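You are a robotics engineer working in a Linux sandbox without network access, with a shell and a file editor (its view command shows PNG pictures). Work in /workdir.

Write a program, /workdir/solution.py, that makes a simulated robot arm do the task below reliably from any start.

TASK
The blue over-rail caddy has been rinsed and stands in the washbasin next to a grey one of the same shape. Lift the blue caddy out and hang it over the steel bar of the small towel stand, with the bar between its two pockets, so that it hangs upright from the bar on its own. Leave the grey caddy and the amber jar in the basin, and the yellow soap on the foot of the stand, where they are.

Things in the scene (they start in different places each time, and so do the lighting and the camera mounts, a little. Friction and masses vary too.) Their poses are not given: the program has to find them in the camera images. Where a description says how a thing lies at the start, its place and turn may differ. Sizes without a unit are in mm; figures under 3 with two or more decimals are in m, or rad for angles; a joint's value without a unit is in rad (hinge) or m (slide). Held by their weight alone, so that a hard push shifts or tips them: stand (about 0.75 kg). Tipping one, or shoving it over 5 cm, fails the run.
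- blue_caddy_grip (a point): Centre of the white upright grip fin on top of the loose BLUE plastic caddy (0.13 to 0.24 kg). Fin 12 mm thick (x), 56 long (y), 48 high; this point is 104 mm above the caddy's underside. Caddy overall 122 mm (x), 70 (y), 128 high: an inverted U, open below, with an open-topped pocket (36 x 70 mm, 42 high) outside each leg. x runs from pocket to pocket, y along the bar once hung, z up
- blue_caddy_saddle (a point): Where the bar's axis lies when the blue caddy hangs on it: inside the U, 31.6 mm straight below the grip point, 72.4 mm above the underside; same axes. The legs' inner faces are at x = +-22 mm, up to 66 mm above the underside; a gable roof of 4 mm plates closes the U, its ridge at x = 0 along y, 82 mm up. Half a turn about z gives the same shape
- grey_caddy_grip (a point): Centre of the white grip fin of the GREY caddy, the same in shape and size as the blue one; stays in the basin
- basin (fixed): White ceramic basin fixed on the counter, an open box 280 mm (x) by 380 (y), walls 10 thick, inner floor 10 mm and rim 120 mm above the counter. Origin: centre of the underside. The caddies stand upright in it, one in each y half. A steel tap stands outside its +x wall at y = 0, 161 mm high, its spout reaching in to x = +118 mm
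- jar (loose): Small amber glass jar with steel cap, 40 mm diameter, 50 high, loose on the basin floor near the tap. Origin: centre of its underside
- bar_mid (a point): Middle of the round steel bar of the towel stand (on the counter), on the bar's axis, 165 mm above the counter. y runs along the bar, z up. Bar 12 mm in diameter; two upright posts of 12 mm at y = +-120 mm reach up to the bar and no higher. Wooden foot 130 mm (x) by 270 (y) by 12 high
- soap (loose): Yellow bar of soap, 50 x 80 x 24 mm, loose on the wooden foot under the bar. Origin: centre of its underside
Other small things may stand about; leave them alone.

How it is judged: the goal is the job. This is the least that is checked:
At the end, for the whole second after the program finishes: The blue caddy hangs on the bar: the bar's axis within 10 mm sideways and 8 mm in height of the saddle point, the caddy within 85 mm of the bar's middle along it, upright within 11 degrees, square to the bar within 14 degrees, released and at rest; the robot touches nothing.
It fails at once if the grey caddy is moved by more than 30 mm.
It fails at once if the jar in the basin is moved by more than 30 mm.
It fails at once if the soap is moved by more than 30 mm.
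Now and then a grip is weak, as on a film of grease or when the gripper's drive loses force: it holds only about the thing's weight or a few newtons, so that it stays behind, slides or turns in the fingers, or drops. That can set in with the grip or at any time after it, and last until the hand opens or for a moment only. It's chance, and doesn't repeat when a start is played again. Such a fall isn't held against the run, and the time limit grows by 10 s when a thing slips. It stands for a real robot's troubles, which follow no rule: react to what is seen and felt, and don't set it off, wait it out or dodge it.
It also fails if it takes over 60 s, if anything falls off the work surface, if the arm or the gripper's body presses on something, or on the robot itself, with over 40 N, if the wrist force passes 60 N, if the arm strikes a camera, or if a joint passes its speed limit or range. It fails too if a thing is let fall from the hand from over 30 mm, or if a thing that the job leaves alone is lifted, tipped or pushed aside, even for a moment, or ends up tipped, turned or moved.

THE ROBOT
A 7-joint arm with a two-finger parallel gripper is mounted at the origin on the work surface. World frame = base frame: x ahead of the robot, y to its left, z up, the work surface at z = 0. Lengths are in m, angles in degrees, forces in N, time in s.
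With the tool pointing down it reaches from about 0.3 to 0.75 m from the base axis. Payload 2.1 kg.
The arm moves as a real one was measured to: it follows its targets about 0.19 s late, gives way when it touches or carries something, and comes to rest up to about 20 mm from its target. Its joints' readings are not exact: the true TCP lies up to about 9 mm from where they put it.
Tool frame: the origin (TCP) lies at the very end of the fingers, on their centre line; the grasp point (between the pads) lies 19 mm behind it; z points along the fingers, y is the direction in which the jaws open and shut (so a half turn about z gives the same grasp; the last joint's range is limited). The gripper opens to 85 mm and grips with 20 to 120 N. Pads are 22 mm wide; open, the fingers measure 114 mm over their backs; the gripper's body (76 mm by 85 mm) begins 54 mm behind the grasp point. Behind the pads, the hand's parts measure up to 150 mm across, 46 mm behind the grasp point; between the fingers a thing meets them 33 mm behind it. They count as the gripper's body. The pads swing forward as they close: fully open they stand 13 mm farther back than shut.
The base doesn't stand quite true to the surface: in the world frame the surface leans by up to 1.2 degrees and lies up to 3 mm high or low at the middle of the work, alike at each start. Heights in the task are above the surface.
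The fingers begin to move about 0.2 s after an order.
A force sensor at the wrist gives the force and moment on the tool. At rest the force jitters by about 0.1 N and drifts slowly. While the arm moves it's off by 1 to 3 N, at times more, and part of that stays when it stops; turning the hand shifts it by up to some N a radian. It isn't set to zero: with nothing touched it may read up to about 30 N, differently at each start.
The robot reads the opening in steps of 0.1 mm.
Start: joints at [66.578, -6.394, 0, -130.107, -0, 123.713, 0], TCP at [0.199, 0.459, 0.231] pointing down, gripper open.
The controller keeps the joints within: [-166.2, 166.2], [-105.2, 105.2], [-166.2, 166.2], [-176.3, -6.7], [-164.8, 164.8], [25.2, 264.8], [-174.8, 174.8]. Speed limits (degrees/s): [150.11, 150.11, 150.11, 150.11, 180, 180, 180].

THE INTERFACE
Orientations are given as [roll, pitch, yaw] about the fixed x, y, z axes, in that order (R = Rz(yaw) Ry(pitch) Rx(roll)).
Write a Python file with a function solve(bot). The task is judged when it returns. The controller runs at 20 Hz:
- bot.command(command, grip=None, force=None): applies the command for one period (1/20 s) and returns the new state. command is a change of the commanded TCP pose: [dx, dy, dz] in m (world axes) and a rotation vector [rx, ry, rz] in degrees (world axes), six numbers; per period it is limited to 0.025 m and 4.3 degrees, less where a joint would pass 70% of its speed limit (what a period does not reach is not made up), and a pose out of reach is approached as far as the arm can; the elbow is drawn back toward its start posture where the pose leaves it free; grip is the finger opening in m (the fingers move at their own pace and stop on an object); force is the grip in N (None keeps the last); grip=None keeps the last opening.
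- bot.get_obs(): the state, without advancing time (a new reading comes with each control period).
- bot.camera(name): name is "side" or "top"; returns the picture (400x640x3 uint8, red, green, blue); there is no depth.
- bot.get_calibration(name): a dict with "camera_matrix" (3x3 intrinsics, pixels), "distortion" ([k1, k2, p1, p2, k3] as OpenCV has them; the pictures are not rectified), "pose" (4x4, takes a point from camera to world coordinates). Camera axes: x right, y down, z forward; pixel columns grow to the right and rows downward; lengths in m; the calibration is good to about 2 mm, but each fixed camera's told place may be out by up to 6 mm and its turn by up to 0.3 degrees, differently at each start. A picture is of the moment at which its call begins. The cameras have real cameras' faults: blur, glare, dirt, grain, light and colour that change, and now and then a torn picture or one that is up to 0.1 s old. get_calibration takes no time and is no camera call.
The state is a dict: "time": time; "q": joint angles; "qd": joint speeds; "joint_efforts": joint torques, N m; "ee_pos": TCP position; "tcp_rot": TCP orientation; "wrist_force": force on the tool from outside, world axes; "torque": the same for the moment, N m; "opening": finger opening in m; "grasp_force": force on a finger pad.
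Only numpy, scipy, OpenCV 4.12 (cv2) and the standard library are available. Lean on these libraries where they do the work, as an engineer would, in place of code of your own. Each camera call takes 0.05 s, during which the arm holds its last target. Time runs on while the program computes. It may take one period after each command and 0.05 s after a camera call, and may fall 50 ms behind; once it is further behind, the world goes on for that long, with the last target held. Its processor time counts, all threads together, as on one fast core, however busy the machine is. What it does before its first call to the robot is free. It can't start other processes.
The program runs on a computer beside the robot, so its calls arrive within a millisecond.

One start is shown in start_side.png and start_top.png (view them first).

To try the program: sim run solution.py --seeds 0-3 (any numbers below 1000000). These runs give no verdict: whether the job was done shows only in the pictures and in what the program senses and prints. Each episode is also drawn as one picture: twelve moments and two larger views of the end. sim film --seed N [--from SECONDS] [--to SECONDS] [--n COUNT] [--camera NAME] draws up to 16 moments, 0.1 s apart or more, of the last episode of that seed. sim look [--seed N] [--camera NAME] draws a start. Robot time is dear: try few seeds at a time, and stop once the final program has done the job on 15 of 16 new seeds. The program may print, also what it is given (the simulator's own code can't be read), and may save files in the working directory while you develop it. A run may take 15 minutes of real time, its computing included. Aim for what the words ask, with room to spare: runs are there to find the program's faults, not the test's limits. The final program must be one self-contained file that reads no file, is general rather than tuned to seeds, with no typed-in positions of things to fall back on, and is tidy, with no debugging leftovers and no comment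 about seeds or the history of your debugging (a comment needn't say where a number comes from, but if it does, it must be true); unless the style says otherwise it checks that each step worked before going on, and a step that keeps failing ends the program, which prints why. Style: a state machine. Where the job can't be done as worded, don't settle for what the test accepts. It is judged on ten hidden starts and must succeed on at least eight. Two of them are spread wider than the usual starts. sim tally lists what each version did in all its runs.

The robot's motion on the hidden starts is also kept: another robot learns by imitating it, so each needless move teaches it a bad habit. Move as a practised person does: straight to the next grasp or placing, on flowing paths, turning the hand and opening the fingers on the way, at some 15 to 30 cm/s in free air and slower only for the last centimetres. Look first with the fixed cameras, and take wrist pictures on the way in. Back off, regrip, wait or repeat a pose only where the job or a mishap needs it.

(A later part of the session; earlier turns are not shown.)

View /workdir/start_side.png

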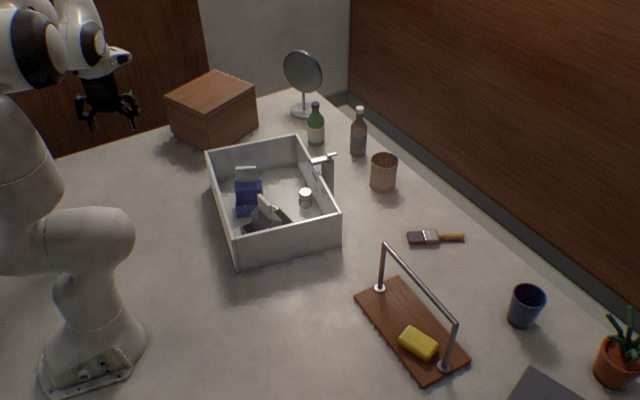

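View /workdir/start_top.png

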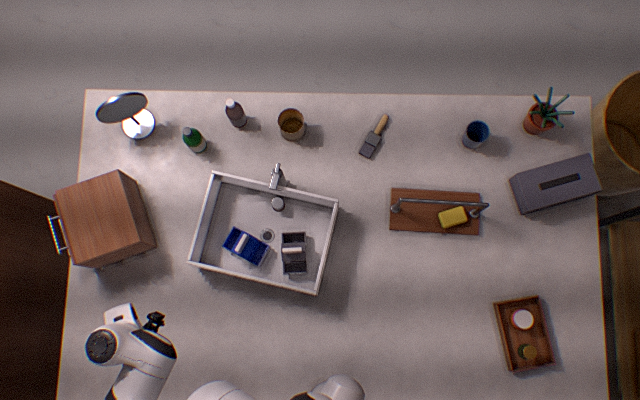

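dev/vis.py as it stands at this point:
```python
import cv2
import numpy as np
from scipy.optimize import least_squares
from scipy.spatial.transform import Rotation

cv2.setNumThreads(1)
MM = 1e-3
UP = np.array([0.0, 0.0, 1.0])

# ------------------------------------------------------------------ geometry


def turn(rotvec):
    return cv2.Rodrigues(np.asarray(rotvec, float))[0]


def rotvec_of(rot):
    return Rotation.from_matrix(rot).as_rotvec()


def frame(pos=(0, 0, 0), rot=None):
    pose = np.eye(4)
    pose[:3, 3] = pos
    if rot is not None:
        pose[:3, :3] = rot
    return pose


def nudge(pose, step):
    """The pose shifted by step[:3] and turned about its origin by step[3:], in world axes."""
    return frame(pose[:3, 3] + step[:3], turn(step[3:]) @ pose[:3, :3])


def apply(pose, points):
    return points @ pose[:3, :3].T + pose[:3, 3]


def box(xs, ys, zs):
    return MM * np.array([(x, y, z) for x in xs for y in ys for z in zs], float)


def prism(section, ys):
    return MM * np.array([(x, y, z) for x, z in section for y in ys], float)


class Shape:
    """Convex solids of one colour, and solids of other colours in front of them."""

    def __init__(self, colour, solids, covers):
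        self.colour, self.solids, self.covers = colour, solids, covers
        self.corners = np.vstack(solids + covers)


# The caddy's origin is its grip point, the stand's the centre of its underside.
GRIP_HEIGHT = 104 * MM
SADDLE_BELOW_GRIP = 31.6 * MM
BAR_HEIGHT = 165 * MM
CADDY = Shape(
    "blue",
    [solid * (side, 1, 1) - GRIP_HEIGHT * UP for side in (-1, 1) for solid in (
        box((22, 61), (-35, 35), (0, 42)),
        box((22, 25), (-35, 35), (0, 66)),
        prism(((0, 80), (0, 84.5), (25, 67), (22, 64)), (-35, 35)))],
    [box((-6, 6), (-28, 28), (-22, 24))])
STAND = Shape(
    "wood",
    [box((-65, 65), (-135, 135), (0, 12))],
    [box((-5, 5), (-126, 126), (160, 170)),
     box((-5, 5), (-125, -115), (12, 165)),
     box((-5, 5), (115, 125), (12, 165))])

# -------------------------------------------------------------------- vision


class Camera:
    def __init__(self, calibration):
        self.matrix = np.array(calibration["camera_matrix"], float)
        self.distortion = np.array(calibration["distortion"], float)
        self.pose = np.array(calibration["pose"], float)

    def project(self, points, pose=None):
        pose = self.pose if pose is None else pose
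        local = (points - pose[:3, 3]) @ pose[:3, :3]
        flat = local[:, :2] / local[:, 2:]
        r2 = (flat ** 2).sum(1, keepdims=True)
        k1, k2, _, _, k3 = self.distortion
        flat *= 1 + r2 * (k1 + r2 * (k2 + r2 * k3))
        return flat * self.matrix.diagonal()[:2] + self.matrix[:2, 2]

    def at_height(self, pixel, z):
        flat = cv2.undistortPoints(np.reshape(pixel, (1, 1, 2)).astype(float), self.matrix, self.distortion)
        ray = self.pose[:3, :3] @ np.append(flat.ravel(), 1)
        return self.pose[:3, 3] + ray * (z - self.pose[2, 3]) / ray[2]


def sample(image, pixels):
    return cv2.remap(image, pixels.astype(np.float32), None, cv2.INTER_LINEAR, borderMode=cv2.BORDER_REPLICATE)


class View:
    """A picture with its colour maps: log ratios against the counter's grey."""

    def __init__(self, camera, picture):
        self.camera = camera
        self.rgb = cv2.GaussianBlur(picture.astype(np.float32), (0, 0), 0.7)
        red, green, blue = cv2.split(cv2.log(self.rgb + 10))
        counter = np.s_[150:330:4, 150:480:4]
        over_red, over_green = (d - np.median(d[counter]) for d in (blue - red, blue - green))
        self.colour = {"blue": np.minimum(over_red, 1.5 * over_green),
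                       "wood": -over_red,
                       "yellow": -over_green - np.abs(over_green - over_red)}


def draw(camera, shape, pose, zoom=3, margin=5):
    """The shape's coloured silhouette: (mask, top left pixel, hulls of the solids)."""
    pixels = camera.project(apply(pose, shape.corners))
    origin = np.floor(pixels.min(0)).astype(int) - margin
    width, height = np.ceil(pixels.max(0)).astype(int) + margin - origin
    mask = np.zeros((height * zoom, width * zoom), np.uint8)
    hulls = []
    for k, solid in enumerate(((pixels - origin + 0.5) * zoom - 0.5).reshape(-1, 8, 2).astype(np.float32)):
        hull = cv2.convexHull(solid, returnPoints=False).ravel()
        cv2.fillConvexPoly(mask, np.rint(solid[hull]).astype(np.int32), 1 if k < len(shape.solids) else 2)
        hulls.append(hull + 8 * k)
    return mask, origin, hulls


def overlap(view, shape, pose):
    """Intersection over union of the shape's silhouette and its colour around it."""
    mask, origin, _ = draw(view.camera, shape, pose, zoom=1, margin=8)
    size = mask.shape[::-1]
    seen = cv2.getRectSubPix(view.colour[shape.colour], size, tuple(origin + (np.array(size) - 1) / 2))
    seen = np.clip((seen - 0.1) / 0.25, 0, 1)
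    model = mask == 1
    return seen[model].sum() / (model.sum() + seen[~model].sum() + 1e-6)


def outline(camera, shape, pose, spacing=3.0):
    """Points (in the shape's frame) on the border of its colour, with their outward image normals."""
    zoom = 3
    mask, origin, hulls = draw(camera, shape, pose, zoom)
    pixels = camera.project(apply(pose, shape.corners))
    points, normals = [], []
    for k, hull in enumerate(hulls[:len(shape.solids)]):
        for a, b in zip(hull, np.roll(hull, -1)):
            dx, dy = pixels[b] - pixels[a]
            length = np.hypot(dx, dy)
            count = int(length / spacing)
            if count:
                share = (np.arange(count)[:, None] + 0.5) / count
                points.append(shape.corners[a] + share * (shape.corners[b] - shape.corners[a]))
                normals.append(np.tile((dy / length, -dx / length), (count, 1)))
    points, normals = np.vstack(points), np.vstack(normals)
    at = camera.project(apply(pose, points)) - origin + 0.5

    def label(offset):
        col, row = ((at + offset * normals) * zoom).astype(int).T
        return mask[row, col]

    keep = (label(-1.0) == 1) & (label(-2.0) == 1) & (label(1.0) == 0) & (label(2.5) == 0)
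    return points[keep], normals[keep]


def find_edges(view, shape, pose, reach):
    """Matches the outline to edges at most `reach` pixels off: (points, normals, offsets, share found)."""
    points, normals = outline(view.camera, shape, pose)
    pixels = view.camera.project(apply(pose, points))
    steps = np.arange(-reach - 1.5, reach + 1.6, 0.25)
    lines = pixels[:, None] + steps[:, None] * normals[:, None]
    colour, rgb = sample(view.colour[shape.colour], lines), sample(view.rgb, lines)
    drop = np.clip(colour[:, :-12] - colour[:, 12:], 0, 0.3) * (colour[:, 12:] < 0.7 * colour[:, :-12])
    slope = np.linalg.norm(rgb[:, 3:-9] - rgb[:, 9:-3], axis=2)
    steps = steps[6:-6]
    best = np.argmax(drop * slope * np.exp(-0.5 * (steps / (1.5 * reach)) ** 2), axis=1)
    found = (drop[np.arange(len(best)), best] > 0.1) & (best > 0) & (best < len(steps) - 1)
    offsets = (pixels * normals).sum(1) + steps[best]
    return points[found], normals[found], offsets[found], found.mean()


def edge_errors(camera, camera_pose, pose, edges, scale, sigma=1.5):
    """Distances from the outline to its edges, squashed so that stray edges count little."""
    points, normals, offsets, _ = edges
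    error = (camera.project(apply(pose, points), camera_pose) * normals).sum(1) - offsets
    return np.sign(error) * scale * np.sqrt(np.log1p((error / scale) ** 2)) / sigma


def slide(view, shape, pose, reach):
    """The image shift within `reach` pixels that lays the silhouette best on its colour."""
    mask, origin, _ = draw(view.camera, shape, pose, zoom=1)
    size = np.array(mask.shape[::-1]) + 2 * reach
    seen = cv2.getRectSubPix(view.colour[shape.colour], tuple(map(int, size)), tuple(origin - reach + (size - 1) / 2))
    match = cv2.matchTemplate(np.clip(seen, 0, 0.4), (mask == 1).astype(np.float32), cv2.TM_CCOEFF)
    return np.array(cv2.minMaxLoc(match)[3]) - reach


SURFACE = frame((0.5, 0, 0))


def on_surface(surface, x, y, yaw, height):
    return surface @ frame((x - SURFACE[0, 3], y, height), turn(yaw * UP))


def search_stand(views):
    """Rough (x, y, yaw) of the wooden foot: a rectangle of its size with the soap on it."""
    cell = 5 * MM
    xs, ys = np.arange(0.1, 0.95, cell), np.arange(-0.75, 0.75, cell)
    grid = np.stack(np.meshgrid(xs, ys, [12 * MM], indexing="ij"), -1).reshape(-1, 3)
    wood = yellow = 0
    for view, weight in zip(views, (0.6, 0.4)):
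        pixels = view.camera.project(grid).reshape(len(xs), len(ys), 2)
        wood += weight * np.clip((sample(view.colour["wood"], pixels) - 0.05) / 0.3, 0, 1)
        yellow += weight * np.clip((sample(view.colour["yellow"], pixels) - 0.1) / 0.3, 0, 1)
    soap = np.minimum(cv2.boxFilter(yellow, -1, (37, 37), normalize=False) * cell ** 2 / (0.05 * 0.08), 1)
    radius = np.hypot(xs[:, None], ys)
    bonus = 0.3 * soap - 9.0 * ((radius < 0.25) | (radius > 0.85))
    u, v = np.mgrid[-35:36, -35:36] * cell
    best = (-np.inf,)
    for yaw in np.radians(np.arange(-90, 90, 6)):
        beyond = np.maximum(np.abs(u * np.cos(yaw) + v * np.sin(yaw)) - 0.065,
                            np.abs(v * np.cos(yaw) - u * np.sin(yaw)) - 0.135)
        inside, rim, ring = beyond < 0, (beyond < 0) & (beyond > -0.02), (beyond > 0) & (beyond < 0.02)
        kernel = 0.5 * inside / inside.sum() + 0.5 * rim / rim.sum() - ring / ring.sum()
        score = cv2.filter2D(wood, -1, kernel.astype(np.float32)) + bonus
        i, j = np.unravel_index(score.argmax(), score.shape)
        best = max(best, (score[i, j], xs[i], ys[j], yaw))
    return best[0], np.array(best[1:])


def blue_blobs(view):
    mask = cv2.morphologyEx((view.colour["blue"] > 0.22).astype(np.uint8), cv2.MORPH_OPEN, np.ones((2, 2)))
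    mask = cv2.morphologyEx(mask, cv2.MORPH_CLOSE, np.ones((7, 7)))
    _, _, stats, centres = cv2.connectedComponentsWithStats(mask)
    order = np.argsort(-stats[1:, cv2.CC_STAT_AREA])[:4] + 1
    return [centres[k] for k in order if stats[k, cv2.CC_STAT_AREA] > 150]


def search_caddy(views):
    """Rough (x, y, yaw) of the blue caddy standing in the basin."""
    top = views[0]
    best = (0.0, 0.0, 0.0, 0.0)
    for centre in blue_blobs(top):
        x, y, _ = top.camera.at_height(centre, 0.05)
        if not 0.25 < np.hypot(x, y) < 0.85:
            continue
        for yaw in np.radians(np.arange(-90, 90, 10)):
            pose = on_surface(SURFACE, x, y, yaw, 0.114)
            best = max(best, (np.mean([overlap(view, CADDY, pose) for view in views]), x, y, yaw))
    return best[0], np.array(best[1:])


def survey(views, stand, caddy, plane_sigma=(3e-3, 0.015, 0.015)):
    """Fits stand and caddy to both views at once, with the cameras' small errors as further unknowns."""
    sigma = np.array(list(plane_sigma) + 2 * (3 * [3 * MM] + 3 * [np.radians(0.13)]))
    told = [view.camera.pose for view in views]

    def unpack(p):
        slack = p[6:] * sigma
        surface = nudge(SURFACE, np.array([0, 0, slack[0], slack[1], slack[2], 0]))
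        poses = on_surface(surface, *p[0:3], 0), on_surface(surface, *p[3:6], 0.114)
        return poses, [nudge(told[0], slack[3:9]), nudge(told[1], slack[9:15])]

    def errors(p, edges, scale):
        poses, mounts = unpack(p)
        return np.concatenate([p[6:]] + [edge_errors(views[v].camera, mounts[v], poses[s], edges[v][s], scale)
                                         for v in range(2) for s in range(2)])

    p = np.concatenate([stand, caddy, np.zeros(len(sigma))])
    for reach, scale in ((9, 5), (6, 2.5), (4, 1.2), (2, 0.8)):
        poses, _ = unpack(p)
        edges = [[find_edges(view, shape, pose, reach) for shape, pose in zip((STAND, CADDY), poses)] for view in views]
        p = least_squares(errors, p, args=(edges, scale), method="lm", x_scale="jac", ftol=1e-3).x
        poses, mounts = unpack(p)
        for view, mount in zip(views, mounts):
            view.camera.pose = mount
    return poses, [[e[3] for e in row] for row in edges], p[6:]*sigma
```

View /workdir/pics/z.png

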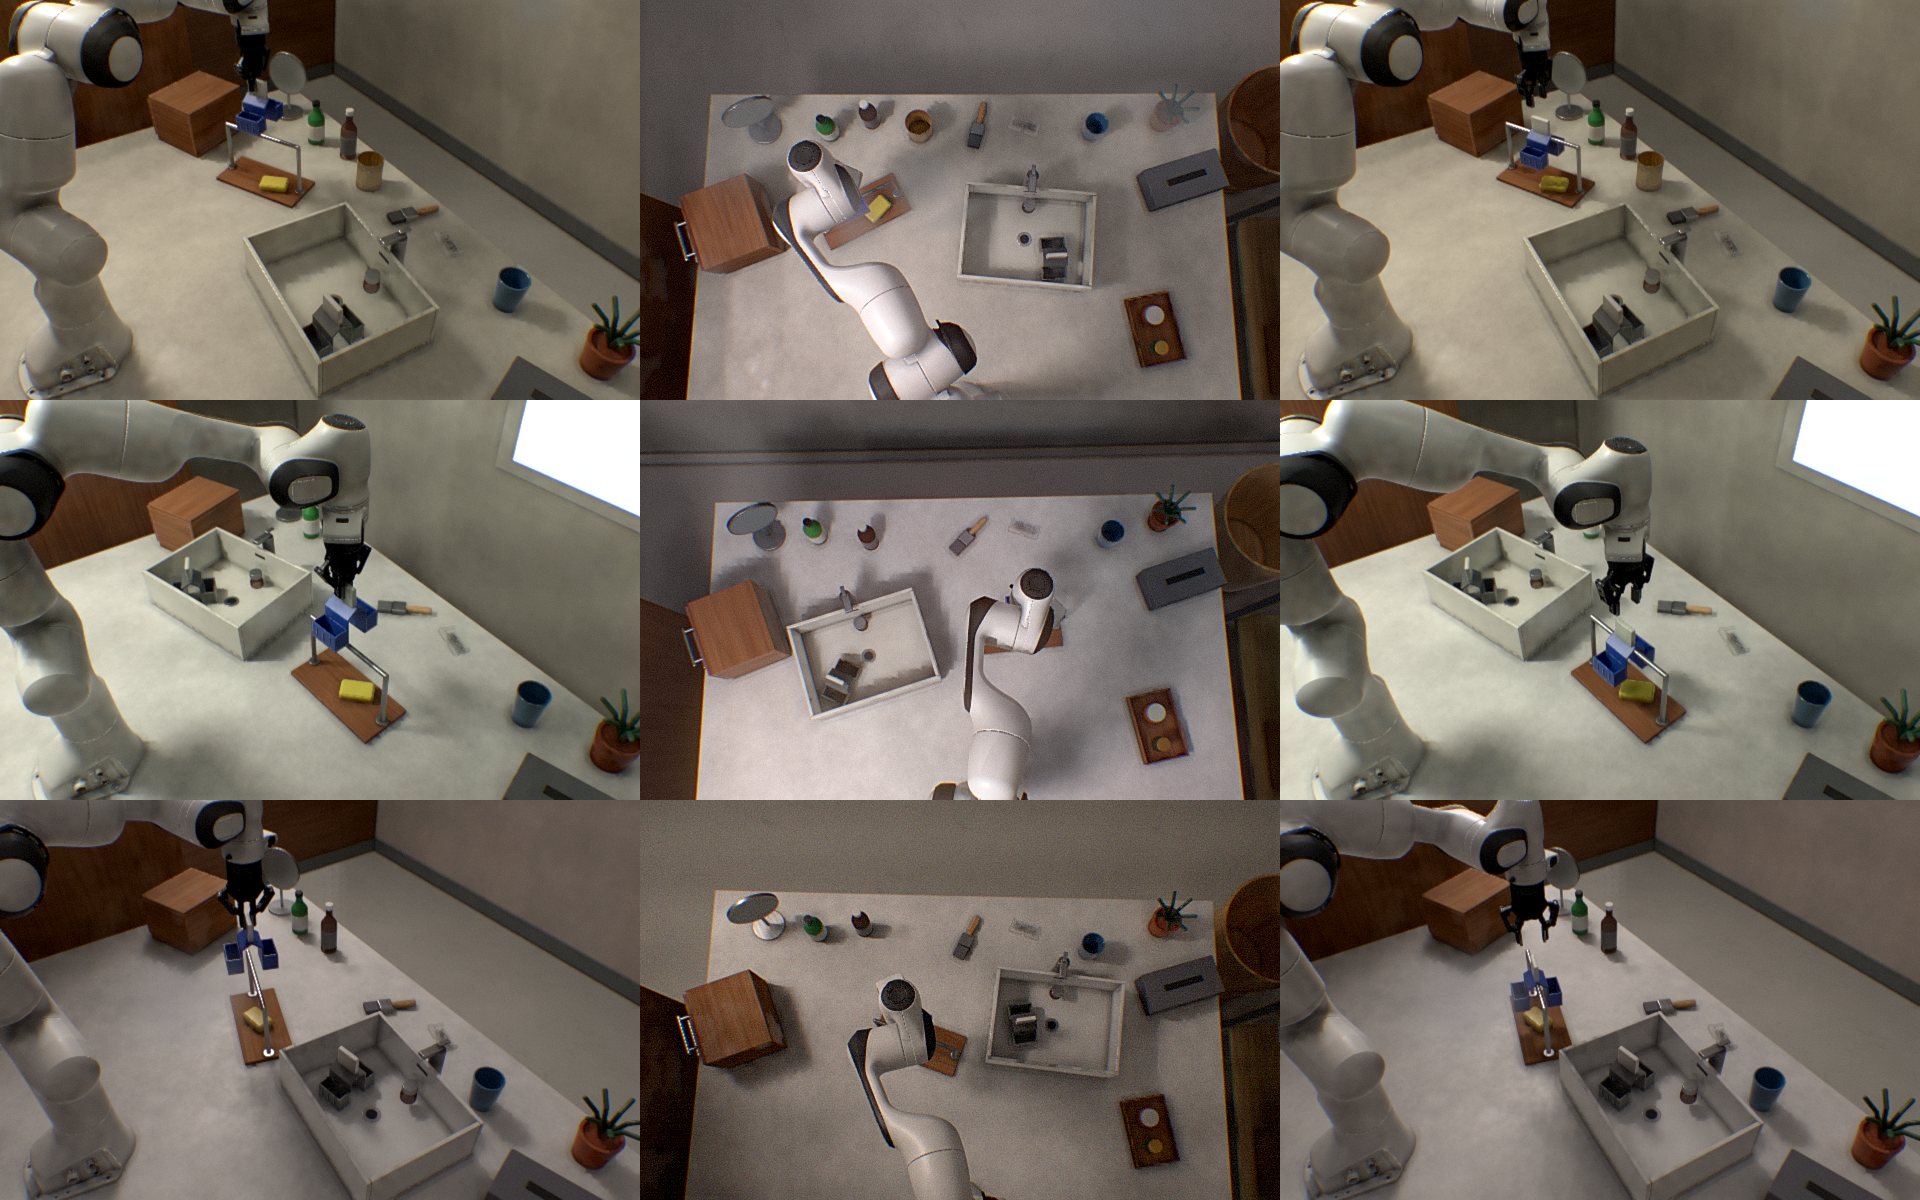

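```bash
cd /workdir; cat > solution.py <<'E'
"""Lifts the blue caddy out of the basin and hangs it over the bar of the towel stand.

Caddy and stand are found by fitting their outlines to the two fixed cameras.
The job is a state machine (class Job). The hand's path is a sum of overlapping
smooth strokes, so that one state flows into the next. Metres and radians.
"""
import itertools

import cv2
import numpy as np
from scipy.optimize import least_squares
from scipy.spatial.transform import Rotation

cv2.setNumThreads(1)

MM = 1e-3
DEG = np.pi / 180
X, Y, UP = np.eye(3)

# ------------------------------------------------------------------- geometry


def turn(rotvec):
    return cv2.Rodrigues(np.asarray(rotvec, float))[0]


def frame(pos=(0, 0, 0), rot=np.eye(3)):
    pose = np.eye(4)
    pose[:3, 3], pose[:3, :3] = pos, rot
    return pose


def nudge(pose, step):
    """The pose shifted by step[:3] and turned about its origin by step[3:], in world axes."""
    return frame(pose[:3, 3] + step[:3], turn(step[3:]) @ pose[:3, :3])


def gap(start, goal):
    """The step that nudges start to goal."""
    rotation = Rotation.from_matrix(goal[:3, :3] @ start[:3, :3].T)
    return np.append(goal[:3, 3] - start[:3, 3], rotation.as_rotvec())


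def apply(pose, points):
    return points @ pose[:3, :3].T + pose[:3, 3]


def angle(a, b):
    return np.arccos(np.clip(a @ b, -1, 1))


def box(xs, ys, zs):
    return MM * np.array(list(itertools.product(xs, ys, zs)), float)


def prism(section, ys):
    return MM * np.array([(x, y, z) for x, z in section for y in ys], float)


class Shape:
    """Convex eight-cornered solids of one colour, and covers of other colours on top of them."""

    def __init__(self, colour, solids, covers):
        self.colour = colour
        self.solids = len(solids)
        self.corners = np.vstack(solids + covers)


# The caddy's origin is its grip point; the stand's is the centre of its underside.
GRIP_HEIGHT = 104 * MM
SADDLE = -31.6 * MM * UP
BODY_CENTRE = -68 * MM * UP
BAR = 165 * MM * UP
BAR_RADIUS = 6 * MM
BASIN_FLOOR = 10 * MM
BASIN_RIM = 120 * MM
HALF_TURN = frame(rot=turn(np.pi * UP))

CADDY = Shape(
    "blue",
    [solid * (side, 1, 1) - GRIP_HEIGHT * UP for side in (-1, 1) for solid in (
        box((22, 61), (-35, 35), (0, 42)),
        box((22, 25), (-35, 35), (0, 66)),
        prism(((0, 80), (0, 84.5), (25, 67), (22, 64)), (-35, 35)))],
    [box((-6, 6), (-28, 28), (-22, 24))])
STAND = Shape(
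    "wood",
    [box((-65, 65), (-135, 135), (0, 12))],
    [box((-5, 5), (-126, 126), (160, 170)),
     box((-5, 5), (-125, -115), (12, 165)),
     box((-5, 5), (115, 125), (12, 165))])


def underside(pose):
    return apply(pose, CADDY.corners)[:, 2].min()


def in_work_area(x, y):
    return (np.hypot(x, y) > 0.25) & (np.hypot(x, y) < 0.82)


# --------------------------------------------------------------------- vision


class Camera:
    def __init__(self, calibration):
        self.matrix = np.array(calibration["camera_matrix"], float)
        self.distortion = np.array(calibration["distortion"], float)
        self.pose = np.array(calibration["pose"], float)

    def project(self, points):
        local = (points - self.pose[:3, 3]) @ self.pose[:3, :3]
        flat = local[:, :2] / local[:, 2:]
        r2 = (flat ** 2).sum(1, keepdims=True)
        k1, k2, _, _, k3 = self.distortion
        flat *= 1 + r2 * (k1 + r2 * (k2 + r2 * k3))
        return flat * self.matrix.diagonal()[:2] + self.matrix[:2, 2]

    def at_height(self, pixel, z):
        flat = cv2.undistortPoints(np.reshape(pixel, (1, 1, 2)), self.matrix, self.distortion)
        ray = self.pose[:3, :3] @ np.append(flat, 1)
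        return self.pose[:3, 3] + ray * (z - self.pose[2, 3]) / ray[2]


class View:
    """A picture with its colour maps: log ratios of the channels, zero on the counter's grey."""

    def __init__(self, camera, picture):
        self.camera = camera
        self.rgb = cv2.GaussianBlur(np.asarray(picture, np.float32), (0, 0), 0.7)
        red, green, blue = cv2.split(cv2.log(self.rgb + 10))
        middle = np.s_[150:330:4, 150:480:4]
        over_red, over_green = (d - np.median(d[middle]) for d in (blue - red, blue - green))
        self.colour = {"blue": np.minimum(over_red, 1.5 * over_green),
                       "wood": -over_red,
                       "yellow": -over_green - np.abs(over_green - over_red)}


def sample(image, pixels):
    return cv2.remap(image, pixels.astype(np.float32), None, cv2.INTER_LINEAR,
                     borderMode=cv2.BORDER_REPLICATE)


def draw(camera, shape, pose, zoom):
    """A label image (1 colour, 2 cover), its top left pixel, and each solid's outline corners."""
    margin = 8
    pixels = camera.project(apply(pose, shape.corners))
    origin = np.floor(pixels.min(0)).astype(int) - margin
    width, height = np.ceil(pixels.max(0)).astype(int) + margin - origin
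    labels = np.zeros((height * zoom, width * zoom), np.uint8)
    solids = ((pixels - origin + 0.5) * zoom - 0.5).reshape(-1, 8, 2).astype(np.float32)
    hulls = [cv2.convexHull(solid, returnPoints=False).ravel() for solid in solids]
    from_above = (camera.pose[:3, 3] - pose[:3, 3]) @ pose[:3, 2] > 0
    for k in range(len(solids))[::1 if from_above else -1]:
        polygon = np.rint(solids[k][hulls[k]]).astype(np.int32)
        cv2.fillConvexPoly(labels, polygon, 1 if k < shape.solids else 2)
    return labels, origin, [hull + 8 * k for k, hull in enumerate(hulls[:shape.solids])]


def overlap(views, pose):
    """Intersection over union of the caddy's silhouette and the blue around it, averaged over views."""
    scores = []
    for view in views:
        labels, origin, _ = draw(view.camera, CADDY, pose, zoom=1)
        size = labels.shape[::-1]
        seen = cv2.getRectSubPix(view.colour["blue"], size, tuple(origin + (np.array(size) - 1) / 2))
        seen = np.clip((seen - 0.1) / 0.25, 0, 1)
        model = labels == 1
        scores.append(seen[model].sum() / (model.sum() + seen[~model].sum()))
    return np.mean(scores)


def outline(camera, shape, pose):
    """Points (in the shape's frame) along its silhouette, with their outward image normals."""
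    zoom, spacing = 3, 3.0
    labels, origin, hulls = draw(camera, shape, pose, zoom)
    pixels = camera.project(apply(pose, shape.corners))
    points, normals = [], []
    for hull in hulls:
        for a, b in zip(hull, np.roll(hull, -1)):
            dx, dy = pixels[b] - pixels[a]
            length = np.hypot(dx, dy)
            count = int(length / spacing)
            if count:
                share = (np.arange(count)[:, None] + 0.5) / count
                points.append(shape.corners[a] + share * (shape.corners[b] - shape.corners[a]))
                normals.append(np.tile((dy / length, -dx / length), (count, 1)))
    points, normals = np.vstack(points), np.vstack(normals)
    at = camera.project(apply(pose, points)) - origin + 0.5

    def label(offset):
        col, row = ((at + offset * normals) * zoom).astype(int).T
        return labels[row, col]

    keep = (label(-1.0) == 1) & (label(-2.0) == 1) & (label(1.0) == 0) & (label(2.5) == 0)
    return points[keep], normals[keep]


def squash(error, scale):
    """Turns a least-squares error into a Cauchy one, so that outliers count little."""
    return np.sign(error) * scale * np.sqrt(np.log1p((error / scale) ** 2))


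class Edges:
    """A shape's outline, matched to where its colour ends within `reach` pixels."""

    ROUNDS = ((9, 5.0), (6, 2.5), (4, 1.2), (2, 0.8))     # search reach and outlier scale, pixels
    SIGMA = 1.5

    def __init__(self, view, shape, pose, reach, scale):
        self.camera, self.scale = view.camera, scale
        points, normals = outline(view.camera, shape, pose)
        pixels = view.camera.project(apply(pose, points))
        steps = np.arange(-reach - 1.5, reach + 1.6, 0.25)
        lines = pixels[:, None] + steps[:, None] * normals[:, None]
        colour, rgb = sample(view.colour[shape.colour], lines), sample(view.rgb, lines)
        inner, outer, steps = colour[:, :-12], colour[:, 12:], steps[6:-6]
        drop = np.clip(inner - outer, 0, 0.3) * (outer < 0.7 * inner)
        slope = np.linalg.norm(rgb[:, 3:-9] - rgb[:, 9:-3], axis=2)
        best = np.argmax(drop * slope * np.exp(-0.5 * (steps / (1.5 * reach)) ** 2), axis=1)
        found = (drop[np.arange(len(best)), best] > 0.1) & (best > 0) & (best < len(steps) - 1)
        self.points, self.normals = points[found], normals[found]
        self.offsets = ((pixels * normals).sum(1) + steps[best])[found]
        self.support = found.mean()

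    def errors(self, pose):
        along = (self.camera.project(apply(pose, self.points)) * self.normals).sum(1)
        return squash(along - self.offsets, self.scale) / self.SIGMA


def solve_for(errors, start, edges):
    return least_squares(errors, start, args=(edges,), method="lm", x_scale="jac", ftol=1e-3).x


def search_stand(views):
    """Rough (x, y, yaw) of the stand: a wooden rectangle of the foot's size with the soap on it."""
    cell = 5 * MM
    xs, ys = np.arange(0.1, 0.95, cell), np.arange(-0.75, 0.75, cell)
    grid = np.stack(np.meshgrid(xs, ys, [12 * MM], indexing="ij"), -1).reshape(-1, 3)
    wood = yellow = 0
    for view, weight in zip(views, (0.6, 0.4)):
        pixels = view.camera.project(grid).reshape(len(xs), len(ys), 2)
        wood += weight * np.clip((sample(view.colour["wood"], pixels) - 0.05) / 0.3, 0, 1)
        yellow += weight * np.clip((sample(view.colour["yellow"], pixels) - 0.1) / 0.3, 0, 1)
    soap = cv2.boxFilter(yellow, -1, (37, 37), normalize=False) * cell ** 2 / (0.05 * 0.08)
    bonus = np.where(in_work_area(xs[:, None], ys), 0.3 * np.minimum(soap, 1), -np.inf)
    u, v = np.mgrid[-35:36, -35:36] * cell
    found = []
    for yaw in np.arange(-90, 90, 6) * DEG:
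        beyond = np.maximum(np.abs(u * np.cos(yaw) + v * np.sin(yaw)) - 0.065,
                            np.abs(v * np.cos(yaw) - u * np.sin(yaw)) - 0.135)
        inside, border = beyond < 0, np.abs(beyond) < 0.02
        kernel = sum(weight * zone / zone.sum() for weight, zone in (
            (0.5, inside), (0.5, inside & border), (-1.0, ~inside & border)))
        score = cv2.filter2D(wood, -1, kernel.astype(np.float32)) + bonus
        i, j = np.unravel_index(score.argmax(), score.shape)
        found.append((score[i, j], xs[i], ys[j], yaw))
    return max(found)[1:]


def blue_patches(view):
    """Centres of the largest blue patches in a picture."""
    mask = (view.colour["blue"] > 0.22).astype(np.uint8)
    mask = cv2.morphologyEx(mask, cv2.MORPH_OPEN, np.ones((3, 3)))
    mask = cv2.morphologyEx(mask, cv2.MORPH_CLOSE, np.ones((7, 7)))
    _, _, stats, centres = cv2.connectedComponentsWithStats(mask)
    areas = stats[1:, cv2.CC_STAT_AREA]
    return [centres[k + 1] for k in np.argsort(-areas)[:4] if areas[k] > 150]


def caddy_guesses(views, tilts, yaws, floors):
    """Caddy poses under the top view's blue patches, the best matching first."""
    guesses = []
    for patch, tilt, floor in itertools.product(blue_patches(views[0]), tilts, floors):
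        height = floor - underside(frame(-tilt @ BODY_CENTRE, tilt))
        centre = views[0].camera.at_height(patch, height)
        if in_work_area(*centre[:2]):
            rots = [turn(yaw * UP) @ tilt for yaw in yaws]
            guesses += [frame(centre - rot @ BODY_CENTRE, rot) for rot in rots]
    return sorted(guesses, key=lambda pose: -overlap(views, pose))


def survey(views):
    """Poses of the stand and of the caddy in the basin, or None if either isn't seen well.

    Both are fitted to both views at once. The counter's height and lean and the
    cameras' mounting errors are further unknowns; the cameras are left corrected.
    """
    guesses = caddy_guesses(views, [np.eye(3)], np.arange(-90, 90, 10) * DEG, [BASIN_FLOOR])
    if not guesses:
        return None
    caddy = guesses[0]
    p = np.concatenate([search_stand(views), caddy[:2, 3], gap(np.eye(4), caddy)[5:], np.zeros(15)])
    middle = np.append((p[:2] + p[3:5]) / 2, 0)
    sigma = np.array([3 * MM, 0.5 * DEG, 0.5 * DEG] + 2 * (3 * [3 * MM] + 3 * [0.13 * DEG]))
    told = [view.camera.pose for view in views]

    def place(p):
        slack = p[6:] * sigma
        for view, pose, error in zip(views, told, slack[3:].reshape(2, 6)):
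            view.camera.pose = nudge(pose, error)
        counter = frame(middle + slack[0] * UP, turn((slack[1], slack[2], 0))) @ frame(-middle)
        return [counter @ frame((x, y, z), turn(yaw * UP))
                for (x, y, yaw), z in ((p[:3], 0), (p[3:6], BASIN_FLOOR + GRIP_HEIGHT))]

    def errors(p, edges):
        return np.concatenate([p[6:]] + [e.errors(pose) for pose, row in zip(place(p), edges) for e in row])

    for limits in Edges.ROUNDS:
        edges = [[Edges(view, shape, pose, *limits) for view in views]
                 for shape, pose in zip((STAND, CADDY), place(p))]
        p = solve_for(errors, p, edges)
    support = np.array([[e.support for e in row] for row in edges])
    return place(p) if support.mean(1).min() > 0.5 and support.min() > 0.15 else None


def fit_caddy(views, expected, sigma, start=None, velocity=np.zeros(3)):
    """The caddy's pose near `expected`, and the share of its outline that was found.

    sigma is the doubt along and about the caddy's own axes. Sliding along z and turning
    about x, as in a slip, may go far beyond it. For a moving caddy the age of the
    picture is a further unknown.
    """
    def pose_of(p):
        return expected @ nudge(np.eye(4), p[:6] * sigma)

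    def pictured(p):
        return frame(-velocity * 0.03 * p[6]) @ pose_of(p)

    def errors(p, edges):
        prior = p.copy()
        prior[2:4] = squash(p[2:4], 2.0)
        return np.concatenate([prior] + [e.errors(pictured(p)) for e in edges])

    p = np.zeros(7)
    if start is not None:
        p[:6] = gap(np.eye(4), np.linalg.inv(expected) @ start) / sigma
    for limits in Edges.ROUNDS:
        edges = [Edges(view, CADDY, pictured(p), *limits) for view in views]
        p = solve_for(errors, p, edges)
    return pose_of(p), np.mean([e.support for e in edges])


def search_fallen(views):
    """The caddy's pose however it lies, or None."""
    tilts = [turn(lean * np.array([np.cos(side), np.sin(side), 0]))
             for lean, sides in ((0, 1), (25, 4), (55, 4), (90, 4), (122, 4), (155, 2))
             for lean, side in itertools.product([lean * DEG], np.arange(sides) * np.pi / sides)]
    guesses = caddy_guesses(views, tilts, np.arange(0, 360, 15) * DEG, (5 * MM, 45 * MM, 90 * MM))
    sigma = np.array(3 * [20 * MM] + 3 * [15 * DEG])
    fits = [fit_caddy(views, guess, sigma) for guess in guesses[:20]]
    pose, support = max(fits, key=lambda fit: overlap(views, fit[0]) + 0.5 * fit[1], default=(None, 0))
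    return pose if support > 0.6 else None


# --------------------------------------------------------------------- motion

PERIOD = 0.05
LAG = 0.19
CRUISE = 0.27
TURN_RATE = 65 * DEG


class Stroke:
    """A step (shift and rotation vector) whose speed ramps up, stays level and ramps down."""

    def __init__(self, step, start, speed, ramps):
        self.step, self.start, self.ramps = step, start, ramps
        level = max(np.linalg.norm(step[:3]) / speed, np.linalg.norm(step[3:]) / TURN_RATE)
        self.span = max(level, sum(ramps) / 2)
        self.end = start + self.span + sum(ramps) / 2
        self.sent = 0.0

    def share(self, time):
        def ramp(t, length):
            s = np.clip(t / length, 0, 1)
            return length * (s / 2 - np.sin(np.pi * s) / (2 * np.pi)) + max(t - length, 0)

        up, down = self.ramps
        return (ramp(time - self.start, up) - ramp(time - self.end + down, down)) / self.span

    def time_at(self, share):
        times = np.linspace(self.start, self.end, 40)
        return np.interp(share, [self.share(t) for t in times], times)


class Arm:
    """Plays strokes on the robot, and trims away the arm's sag while it moves freely."""

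    TRIM_GAIN = 2.0
    TRIM_LIMIT = np.array(3 * [25 * MM] + 3 * [4 * DEG])

    def __init__(self, bot):
        self.bot = bot
        self.read(bot.get_obs())
        self.velocity = np.zeros(3)
        self.target = self.pose
        self.history = [self.target] * 6
        self.strokes = []
        self.clock = 0.0
        self.trim = np.zeros(6)
        self.trimming = True
        self.grip = self.squeeze = None

    def read(self, obs):
        self.obs = obs
        self.pose = frame(obs["ee_pos"], Rotation.from_euler("xyz", obs["tcp_rot"], degrees=True).as_matrix())
        self.force = np.array(obs["wrist_force"])

    def add(self, step, start=None, speed=CRUISE, ramps=(0.6, 0.6)):
        step = np.pad(step, (0, 6 - len(step)))
        stroke = Stroke(step, self.clock if start is None else max(start, self.clock), speed, ramps)
        self.strokes.append(stroke)
        return stroke

    def goal(self):
        """Where the strokes under way will end."""
        pose = self.target
        for stroke in self.strokes:
            pose = nudge(pose, stroke.step * (1 - stroke.sent))
        return pose

    def brake(self):
        """Drops the strokes under way and ramps the speed down."""
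        ramp = 0.3
        rate = gap(self.history[-2], self.history[-1]) / PERIOD
        stroke = Stroke(rate * ramp, self.clock - ramp, np.inf, (ramp, ramp))
        stroke.sent = stroke.share(self.clock)
        self.strokes = [stroke]

    def halt(self):
        """Stops at once, taking back the part of the path that the arm is still behind."""
        self.strokes = []
        self.add(gap(self.target, self.history[-3]), speed=0.5, ramps=(PERIOD, PERIOD))

    def tick(self, extra=np.zeros(3)):
        self.clock += PERIOD
        step = np.append(extra, np.zeros(3))
        for stroke in self.strokes:
            share = stroke.share(self.clock)
            step += stroke.step * (share - stroke.sent)
            stroke.sent = share
        self.strokes = [stroke for stroke in self.strokes if stroke.end > self.clock]
        self.target = nudge(self.target, step)
        step += self.trim_step()
        self.history = self.history[1:] + [self.target]
        before, time = self.pose, self.obs["time"]
        self.read(self.bot.command([*step[:3], *step[3:] / DEG], self.grip, self.squeeze))
        self.velocity = (self.pose - before)[:3, 3] / (self.obs["time"] - time)

    def trim_step(self):
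        """Integrates the error against the target of LAG ago, in those directions that are nearly still."""
        if not self.trimming:
            return np.zeros(6)
        rate = gap(self.history[0], self.target) / (len(self.history) * PERIOD)
        across, vertical, turning = np.linalg.norm(rate[:2]), abs(rate[2]), np.linalg.norm(rate[3:])
        still = np.array(2 * [across < 0.04] + [vertical < 0.04] + 3 * [turning < 0.15 and across < 0.1])
        error = gap(self.pose, self.history[-round(LAG / PERIOD)])
        before = self.trim
        self.trim = np.clip(before + still * error * self.TRIM_GAIN * PERIOD, -self.TRIM_LIMIT, self.TRIM_LIMIT)
        return self.trim - before

    def run(self, until, watch=lambda: None):
        """Moves on until a time on the arm's clock, or until watch() reports something."""
        while self.clock < until - 1e-6:
            self.tick()
            event = watch()
            if event:
                return event
        return None

    def wait(self, seconds, watch=lambda: None):
        return self.run(self.clock + seconds, watch)

    def settle(self):
        self.run(max([self.clock] + [stroke.end for stroke in self.strokes]) + LAG)

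    def handiest(self, poses):
        """Of equivalent tool poses, the one that needs the least turning within the last joint's range."""
        def cost(pose):
            yaw = gap(self.target, pose)[5]
            swing = np.arctan2(pose[1, 3], pose[0, 3]) - np.arctan2(self.target[1, 3], self.target[0, 3])
            joint = self.obs["q"][6] * DEG + swing - yaw
            return abs(yaw) + abs(swing - yaw) + 100 * max(abs(joint) - 150 * DEG, 0)

        return min(poses, key=cost)


# -------------------------------------------------------------------- the job

OPEN = 55 * MM
SQUEEZE = 60.0
FIN_OPENING = (8 * MM, 16 * MM)
TIP_BELOW_GRIP = 8 * MM
HAND_CLEAR = BAR[2] + 50 * MM       # height at which the empty hand travels
CADDY_CLEAR = BAR[2] + 40 * MM      # height at which the caddy's underside travels
MAX_SLANT = 48 * DEG                # of the hand, from the vertical and from the fin
BUMP_FORCE = 10.0
SEAT_FORCE = 3.5
HELD_SIGMA = np.array([4 * MM, 5 * MM, 3 * MM, 3 * DEG, 1.5 * DEG, 1.5 * DEG])
RESTING_SIGMA = np.array([6 * MM, 6 * MM, 1.5 * MM, 1 * DEG, 1 * DEG, 6 * DEG])
HANGING_SIGMA = np.array([3 * MM, 10 * MM, 2 * MM, 2 * DEG, 6 * DEG, 4 * DEG])
MAX_TRIES = 4
TIME_LIMIT = 58.0


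class GiveUp(Exception):
    pass


class Job:
    """Each state is a method that checks its own result and returns the next state."""

    def __init__(self, bot):
        self.bot = bot
        self.arm = Arm(bot)
        self.cameras = {}
        self.troubles = {}
        self.deadline = TIME_LIMIT
        self.stand = None       # pose of the stand
        self.caddy = None       # pose of the caddy where it last rested
        self.held = None        # pose of the caddy in the tool frame
        self.hanging = None     # pose in which the caddy is to hang

    def run(self):
        state = self.look
        try:
            while state:
                if self.arm.obs["time"] > self.deadline:
                    raise GiveUp("out of time")
                state = state()
            print("Done: the blue caddy hangs on the bar.")
        except GiveUp as reason:
            self.arm.brake()
            self.arm.settle()
            print(f"Giving up: {reason}.")

    # Helpers

    def trouble(self, what):
        self.troubles[what] = self.troubles.get(what, 0) + 1
        if self.troubles[what] >= MAX_TRIES:
            raise GiveUp(f"{what}, {MAX_TRIES} times")
        print(f"{self.arm.obs['time']:.1f} s: {what}")

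    def views(self, *names, shots=1):
        return [View(self.cameras[name], np.mean([self.bot.camera(name) for _ in range(shots)], 0))
                for name in names]

    def holding(self):
        return FIN_OPENING[0] < self.arm.obs["opening"] < FIN_OPENING[1]

    def grip_is_firm(self):
        return self.arm.obs["grasp_force"] > SQUEEZE / 2

    def check_held(self):
        """Corrects the caddy's pose in the hand from a side picture."""
        tool, velocity = self.arm.pose, self.arm.velocity
        views = self.views("side")
        expected = tool @ self.held
        slips = [expected @ frame(-slid * MM * UP, turn(turned * DEG * X))
                 for slid in (0, 10, 20, 30) for turned in (0, -15, 15, -30, 30)]
        start = max(slips, key=lambda pose: overlap(views, pose) + 0.08 * (pose is slips[0]))
        pose, support = fit_caddy(views, expected, HELD_SIGMA, start, velocity)
        if support > 0.5:
            self.held = np.linalg.inv(tool) @ pose

    def misfit(self, caddy):
        """The saddle's offset from the bar's middle, and the caddy's lean and skew, in the stand's frame."""
        local = np.linalg.inv(self.stand) @ caddy
        return apply(local, SADDLE) - BAR, angle(local[:3, 2], UP), np.arcsin(abs(local[0, 1]))

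    def hangs(self, caddy):
        offset, lean, skew = self.misfit(caddy)
        return np.all(np.abs(offset) < np.array([8, 70, 7]) * MM) and lean < 8 * DEG and skew < 11 * DEG

    def grasp_pose(self):
        """The tool on the fin, jaws across it, as nearly upright as the caddy's attitude allows."""
        _, up_y, up_z = self.caddy[2, :3]
        slant = np.clip(np.arctan2(-up_y, up_z), -MAX_SLANT, MAX_SLANT)
        jaws = frame(-TIP_BELOW_GRIP * UP, np.column_stack([Y, X, -UP]))
        pose = self.caddy @ frame(rot=turn(slant * X)) @ jaws
        if angle(pose[:3, 2], -UP) > MAX_SLANT:
            raise GiveUp("the caddy lies so that the hand can't get at its fin")
        return self.arm.handiest([pose, pose @ HALF_TURN])

    def open_hand(self):
        self.arm.grip = OPEN
        if not self.arm.wait(1.5, lambda: self.arm.obs["opening"] > OPEN / 2):
            raise GiveUp("the hand doesn't open")

    def withdraw(self, distance):
        self.arm.trimming = True
        self.arm.add(-distance * self.arm.target[:3, 2], speed=0.2, ramps=(0.35, 0.45))
        self.arm.settle()

    # States

    def look(self):
        self.cameras = {name: Camera(self.bot.get_calibration(name)) for name in ("top", "side")}
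        poses = survey(self.views("top", "side", shots=2))
        if poses is None:
            self.trouble("the caddy and the stand weren't both seen")
            return self.look
        self.stand, self.caddy = poses
        return self.reach

    def reach(self):
        """Sweeps over to the caddy and down around its fin, opening and turning the hand on the way."""
        arm = self.arm
        arm.grip, arm.trimming = OPEN, True
        grasp = self.grasp_pose()
        above = grasp @ frame(-0.06 * UP)
        step = gap(arm.goal(), above)
        if np.linalg.norm(step[:2]) > 0.04 or np.linalg.norm(step[3:]) > 25 * DEG:
            rise = arm.add(max(HAND_CLEAR, above[2, 3], arm.goal()[2, 3]) * UP - arm.goal()[2, 3] * UP)
            over = arm.add(step * (1, 1, 0, 1, 1, 1), rise.time_at(0.6) if rise.step[2] > 0.02 else None)
        else:
            over = arm.add(step * (1, 1, 0, 1, 1, 1), ramps=(0.3, 0.3))
        final = 0.06 * grasp[:3, 2]
        drop = max(arm.goal()[2, 3] - above[2, 3], 0)
        if angle(grasp[:3, 2], -UP) < 5 * DEG:
            down = arm.add(gap(arm.goal(), grasp)[:3], over.end - 0.1 - 7 * drop if drop < 0.06 else over.end - 0.52,
                           speed=0.2, ramps=(0.45, 0.7))
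        else:
            sink = arm.add(gap(arm.goal(), above)[:3], over.end - 0.3, speed=0.15, ramps=(0.45, 0.45))
            down = arm.add(final, sink.end - 0.25, speed=0.1, ramps=(0.4, 0.6))
        arm.run(over.end - 0.6)
        free = arm.force
        if arm.run(down.end + 0.1, lambda: np.linalg.norm(arm.force - free) > BUMP_FORCE):
            arm.halt()
            self.trouble("the hand met something on its way to the fin")
            self.withdraw(0.06)
            return self.find_again
        if np.linalg.norm(gap(arm.pose, grasp)[:3]) > 15 * MM:
            self.trouble("the hand didn't get to the fin")
            self.withdraw(0.06)
            return self.find_again
        return self.grasp

    def grasp(self):
        arm = self.arm
        arm.grip, arm.squeeze = 0.0, SQUEEZE
        arm.wait(0.25)
        arm.trimming = False
        arm.wait(0.9, lambda: self.grip_is_firm() or arm.obs["opening"] < FIN_OPENING[0])
        if not self.holding():
            self.trouble("the fingers missed the fin")
            self.open_hand()
            self.withdraw(0.06)
            return self.find_again
        # The closing jaws have squared and centred the fin between them.
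        held = np.linalg.inv(arm.pose) @ self.caddy
        normal = Y * np.sign(held[1, 0])
        self.held = frame(held[:3, 3] * (1, 0, 1), turn(np.cross(held[:3, 0], normal)) @ held[:3, :3])
        if not self.grip_is_firm():
            self.trouble("the grip was weak")
            self.open_hand()
            return self.grasp
        return self.carry

    def carry(self):
        """Lifts the caddy clear of the rim and swings it over the bar, turning it on the way."""
        arm = self.arm
        arm.trimming = True
        hanging = self.stand @ frame(BAR - SADDLE)
        tool = arm.handiest([pose @ np.linalg.inv(self.held) for pose in (hanging, hanging @ HALF_TURN)])
        self.hanging = tool @ self.held
        low = underside(arm.target @ self.held)
        height = max(tool[2, 3] + CADDY_CLEAR - underside(self.hanging), arm.target[2, 3] + CADDY_CLEAR - low)
        lift = arm.add((height - arm.goal()[2, 3]) * UP, speed=0.25, ramps=(0.5, 0.5))
        clear = lift.time_at((BASIN_RIM - 10 * MM - low) / max(lift.step[2], MM))
        over = arm.add(gap(arm.goal(), tool) * (1, 1, 0, 1, 1, 1), clear, ramps=(0.6, 0.7))
        free = arm.force

        def watch():
            if not self.holding():
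                return self.lost
            if np.linalg.norm(arm.force - free) > 2 * BUMP_FORCE:
                return self.snagged

        return arm.run(max(over.end - 0.35, lift.end), watch) or self.lower

    def lower(self):
        """Sinks the caddy over the bar, creeping the last bit and yielding sideways into the ridge."""
        arm = self.arm
        self.check_held()
        step = gap(arm.goal(), self.hanging @ np.linalg.inv(self.held))
        aim = arm.add(step * (1, 1, 0, 1, 1, 1), speed=0.1, ramps=(0.25, 0.25))
        well_aimed = abs(step[:3] @ self.stand[:3, 0]) < 12 * MM and np.linalg.norm(step[3:]) < 10 * DEG
        sink = arm.add((step[2] + 12 * MM) * UP, None if well_aimed else aim.end, speed=0.14, ramps=(0.55, 0.55))
        creep = arm.add(-32 * MM * UP, sink.end - 0.4, speed=0.025, ramps=(0.3, 0.2))
        across = self.stand[:3, 0]
        forces = [arm.force]
        while arm.clock < creep.end + LAG:
            push = arm.force - np.median(forces, 0)
            near = (arm.pose @ self.held - self.hanging)[2, 3] < 16 * MM
            if not self.holding():
                return self.lost
            if push[2] > (SEAT_FORCE if near else SEAT_FORCE + 2):
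                arm.halt()
                return self.check_seat
            if near:
                arm.trimming = False
            else:
                forces = forces[-11:] + [arm.force]
            sideways = push @ across
            arm.tick(near * 0.5 * MM * np.clip(sideways - np.clip(sideways, -0.8, 0.8), -2, 2) * across)
        self.trouble("the caddy didn't meet the bar")
        return self.carry

    def check_seat(self):
        self.arm.wait(0.1)
        self.check_held()
        if not self.holding():
            return self.lost
        offset, _, _ = self.misfit(self.arm.pose @ self.held)
        if abs(offset[0]) < 10 * MM and abs(offset[2]) < 14 * MM:
            return self.release
        self.trouble("the caddy stopped short of its seat")
        return self.carry

    def release(self):
        self.caddy = self.arm.pose @ self.held
        self.open_hand()
        self.withdraw(0.07)
        return self.verify

    def verify(self):
        """Watches until the caddy is seen to hang still on the bar."""
        along = self.misfit(self.caddy)[0][1]
        expected = self.stand @ frame(BAR - SADDLE + along * Y)
        before = None
        for _ in range(12):
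            pose, support = fit_caddy(self.views("side"), expected, HANGING_SIGMA)
            good = support > 0.5 and self.hangs(pose)
            if good and before is not None and np.linalg.norm(gap(before, pose)[3:]) < 1.5 * DEG:
                return None
            before = pose if good else None
            self.arm.wait(0.1)
        self.trouble("the caddy wasn't seen to hang properly")
        return self.find_again

    def lost(self):
        """The fin has slipped out of the fingers: stops, and looks whether the caddy stayed behind."""
        arm = self.arm
        arm.brake()
        self.trouble("the caddy slipped from the fingers")
        self.deadline = TIME_LIMIT + 10
        arm.grip = OPEN
        arm.settle()
        pose, support = fit_caddy(self.views("side"), self.caddy, RESTING_SIGMA)
        if support > 0.7 and np.linalg.norm(gap(self.caddy, pose)[:3]) < 15 * MM:
            self.caddy = pose
            return self.reach
        return self.find_again

    def snagged(self):
        self.arm.halt()
        self.trouble("the caddy caught on something")
        self.arm.settle()
        self.check_held()
        return self.carry if self.holding() else self.lost

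    def find_again(self):
        """Draws the hand back out of the top camera's way and searches for the caddy."""
        arm = self.arm
        arm.grip, arm.trimming = OPEN, True
        here = arm.goal()
        rise = arm.add(max(HAND_CLEAR + 0.03 - here[2, 3], 0) * UP)
        bearing = np.arctan2(here[1, 3], here[0, 3])
        aside = np.clip(bearing + np.copysign(0.5, bearing), -0.6, 1.2)
        rest = 0.32 * np.array([np.cos(aside), np.sin(aside)])
        upright = np.cross(here[:3, 2], -UP)
        arm.add([*(rest - here[:2, 3]), 0, *upright], rise.time_at(0.6))
        arm.settle()
        pose = search_fallen(self.views("top", "side", shots=2))
        if pose is None:
            self.trouble("the caddy wasn't found")
            return self.find_again
        self.caddy = pose
        return self.verify if self.hangs(pose) else self.reach


def solve(bot):
    Job(bot).run()
E
cat > dev/wrap.py <<'E'


# ---- development harness
import pickle as _pk, os as _os
np.set_printoptions(precision=1,suppress=True,linewidth=200)
class _Bot:
    def __init__(s,b): s.b=b; s.log=[]; s.pics=[]; s.state=''; s.job=None; s.hook=None
    def get_obs(s): return s.b.get_obs()
    def get_calibration(s,n): return s.b.get_calibration(n)
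    def camera(s,n):
        o=s.b.get_obs(); im=s.b.camera(n); s.pics.append((s.state,n,o,im)); return im
    def command(s,c,g=None,f=None):
        if s.hook: g=s.hook(s,g)
        o=s.b.command(c,g,f); s.log.append((s.state,np.array(c),s.job.arm.target[:3,3].copy(),o)); return o
_fit=fit_caddy
def solve(bot):
    global fit_caddy
    b=_Bot(bot); job=Job(b); b.job=job; tr=[]; fits=[]
    b.hook=globals().get('HOOK')
    def f(views,expected,sigma,*a):
        p,s=_fit(views,expected,sigma,*a)
        fits.append((b.state,len(b.pics)-1,p,s))
        if b.state!='find_again':
            g=gap(np.eye(4),np.linalg.inv(expected)@p); print('  fit',b.state,g[:3]*1e3,g[3:]/DEG,'%.2f'%s)
        return p,s
    fit_caddy=f
    for n in 'look reach grasp carry lower check_seat release verify lost snagged find_again set_back'.split():
        if not hasattr(job,n): continue
        def w(n=n,m=getattr(job,n)):
            b.state=n; tr.append('%s@%.1f'%(n,bot.get_obs()['time']))
            if n=='grasp': print('  at grasp',gap(job.arm.pose,job.arm.target)[:3]*1e3,'q7 %.0f'%job.arm.obs['q'][6])
            if n=='release':
                o,l,k=job.misfit(job.arm.pose@job.held); print('  seat',o*1e3,'%.1f %.1f'%(l/DEG,k/DEG),'q7 %.0f'%job.arm.obs['q'][6])
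            if n=='reach': print('  caddy',job.caddy[:3,3]*1e3,'lean %.0f'%(angle(job.caddy[:3,2],UP)/DEG),'stand',job.stand[:3,3]*1e3)
            return m()
        setattr(job,n,w)
    try: job.run()
    finally:
        k='%d'%(abs(bot.get_calibration('top')['pose'][0,3])*1e8)
        print(' '.join(tr)); 
        gf=[o['grasp_force'] for s,c,t,o in b.log if s in('carry','lower')]
        print('KEY',k,'min grip %.1f'%min(gf+[99]))
        _pk.dump(dict(log=b.log,pics=b.pics,fits=fits,cal={n:dict(camera_matrix=c.matrix,distortion=c.distortion,pose=c.pose) for n,c in job.cameras.items()},stand=job.stand),open('/workdir/logs/t%s.pkl'%k,'wb'))
E
cat > dev/go.sh <<'E'
#!/bin/bash
# usage: go.sh seeds [extra file]
cd /workdir; cat solution.py dev/wrap.py $2 > dev/run.py
sim run dev/run.py --seeds $1 | python3 -c "
import sys,re,os
for l in sys.stdin:
    m=re.match(r'seed (\d+):',l)
    if m: s=int(m.group(1))
    m=re.search(r'KEY (\d+)',l)
    if m: os.rename('logs/t%s.pkl'%m.group(1),'logs/r%d.pkl'%s)
    if 'printed:' not in l: print(l.replace('(forces smoothed over 0.04 s; joint_speed as a share of its limit)',''),end='')
"
E
chmod +x dev/go.sh; dev/go.sh 3-6
```

```text
seed 3: ran (11.5 s, 0.15 s of it while the program computed)
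  peaks : {'wrist_N': 5.35, 'joint_speed': 0.22}
      caddy [498.4 199.  110.6] lean 1 stand [ 544.3 -251.9    1.9]
      at grasp [-2.2  0.2  0.6] q7 -50
      fit lower [0. 0. 0.] [ 0. -0. -0.] 0.68
      fit check_seat [0. 0. 0.] [ 0. -0. -0.] 0.64
      seat [ 0.3  1.  -2.9] 0.5 0.1 q7 -105
      fit verify [ 0.5  4.8 -0.3] [ 0.5 -1.  -1.1] 0.92
      fit verify [ 0.6  4.8 -0.3] [ 0.4 -0.8 -1.1] 0.92
    Done: the blue caddy hangs on the bar.
    look@0.0 reach@0.3 grasp@3.2 carry@3.8 lower@6.5 check_seat@8.5 release@8.7 verify@10.0
    KEY 27033959 min grip 60.2
seed 4: ran (13.77 s, 0.12 s of it while the program computed)
  peaks : {'wrist_N': 5.15, 'joint_speed': 0.26}
      caddy [ 518.  -306.2  113.4] lean 0 stand [645.7 111.6  -0.3]
      at grasp [-2.9  2.9  5.5] q7 -44
    5.8 s: the caddy caught on something
      fit snagged [-0. -0.  0.] [-0.  0. -0.] 0.55
      fit lower [-0.  0.  0.] [ 0.  0. -0.] 0.26
      fit check_seat [0. 0. 0.] [ 0. -0. -0.] 0.28
      seat [ 5.9 -1.5 -1.1] 1.1 0.2 q7 -67
      fit verify [0.2 4.6 0.1] [-0.4 -0.5 -1.2] 0.93
      fit verify [0.  4.5 0. ] [-0.4 -0.5 -0.8] 0.93
    Done: the blue caddy hangs on the bar.
    look@0.0 reach@0.3 grasp@4.8 carry@5.3 snagged@5.8 carry@6.1 lower@8.6 check_seat@10.8 release@10.9 verify@12.3
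    KEY 24692353 min grip 58.4
seed 5: ran (11.82 s, 0.12 s of it while the program computed)
  peaks : {'wrist_N': 6.01, 'joint_speed': 0.25}
      caddy [414.7 376.9 112.6] lean 0 stand [ 550.1 -281.8    0.3]
      at grasp [-2.  -0.7  1.4] q7 48
      fit lower [-0.  0.  0.] [ 0.  0. -0.] 0.99
      fit check_seat [-0.  0.  0.] [ 0.  0. -0.] 0.96
      seat [1.8 1.6 1.1] 0.6 0.3 q7 80
      fit verify [-1.2  5.3 -0.1] [-1.  -1.2 -0.1] 0.97
      fit verify [-1.3  5.3 -0.1] [-1.  -1.3 -0.1] 0.97
    Done: the blue caddy hangs on the bar.
    look@0.0 reach@0.3 grasp@2.9 carry@3.4 lower@6.9 check_seat@8.8 release@9.0 verify@10.3
    KEY 25576177 min grip 58.9
seed 6: ran (13.13 s, 0.13 s of it while the program computed)
  peaks : {'wrist_N': 5.55, 'joint_speed': 0.31}
      caddy [ 571.8 -214.3  115.2] lean 0 stand [536.5 296.4  -1.5]
      at grasp [-3.1  2.1  5.5] q7 -134
      fit lower [0. 0. 0.] [0. 0. 0.] 0.81
      fit check_seat [-0.  0. -0.] [ 0.  0. -0.] 0.83
      seat [ 4.8 -0.  -1.5] 0.7 0.2 q7 -60
      fit verify [ 0.1  0.9 -0.2] [-0.5 -0.4 -1. ] 0.95
      fit verify [ 0.2  0.5 -0.2] [-0.4 -0.2 -1.1] 0.97
    Done: the blue caddy hangs on the bar.
    look@0.0 reach@0.3 grasp@4.6 carry@5.1 lower@8.0 check_seat@10.1 release@10.3 verify@11.6
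    KEY 28293985 min grip 60.0
seed 3 drawn, picture: /workdir/pics/film_33_3.png
seed 4 drawn, picture: /workdir/pics/film_33_4.png
seed 5 drawn, picture: /workdir/pics/film_33_5.png
seed 6 drawn, picture: /workdir/pics/film_33_6.png
4 run
```

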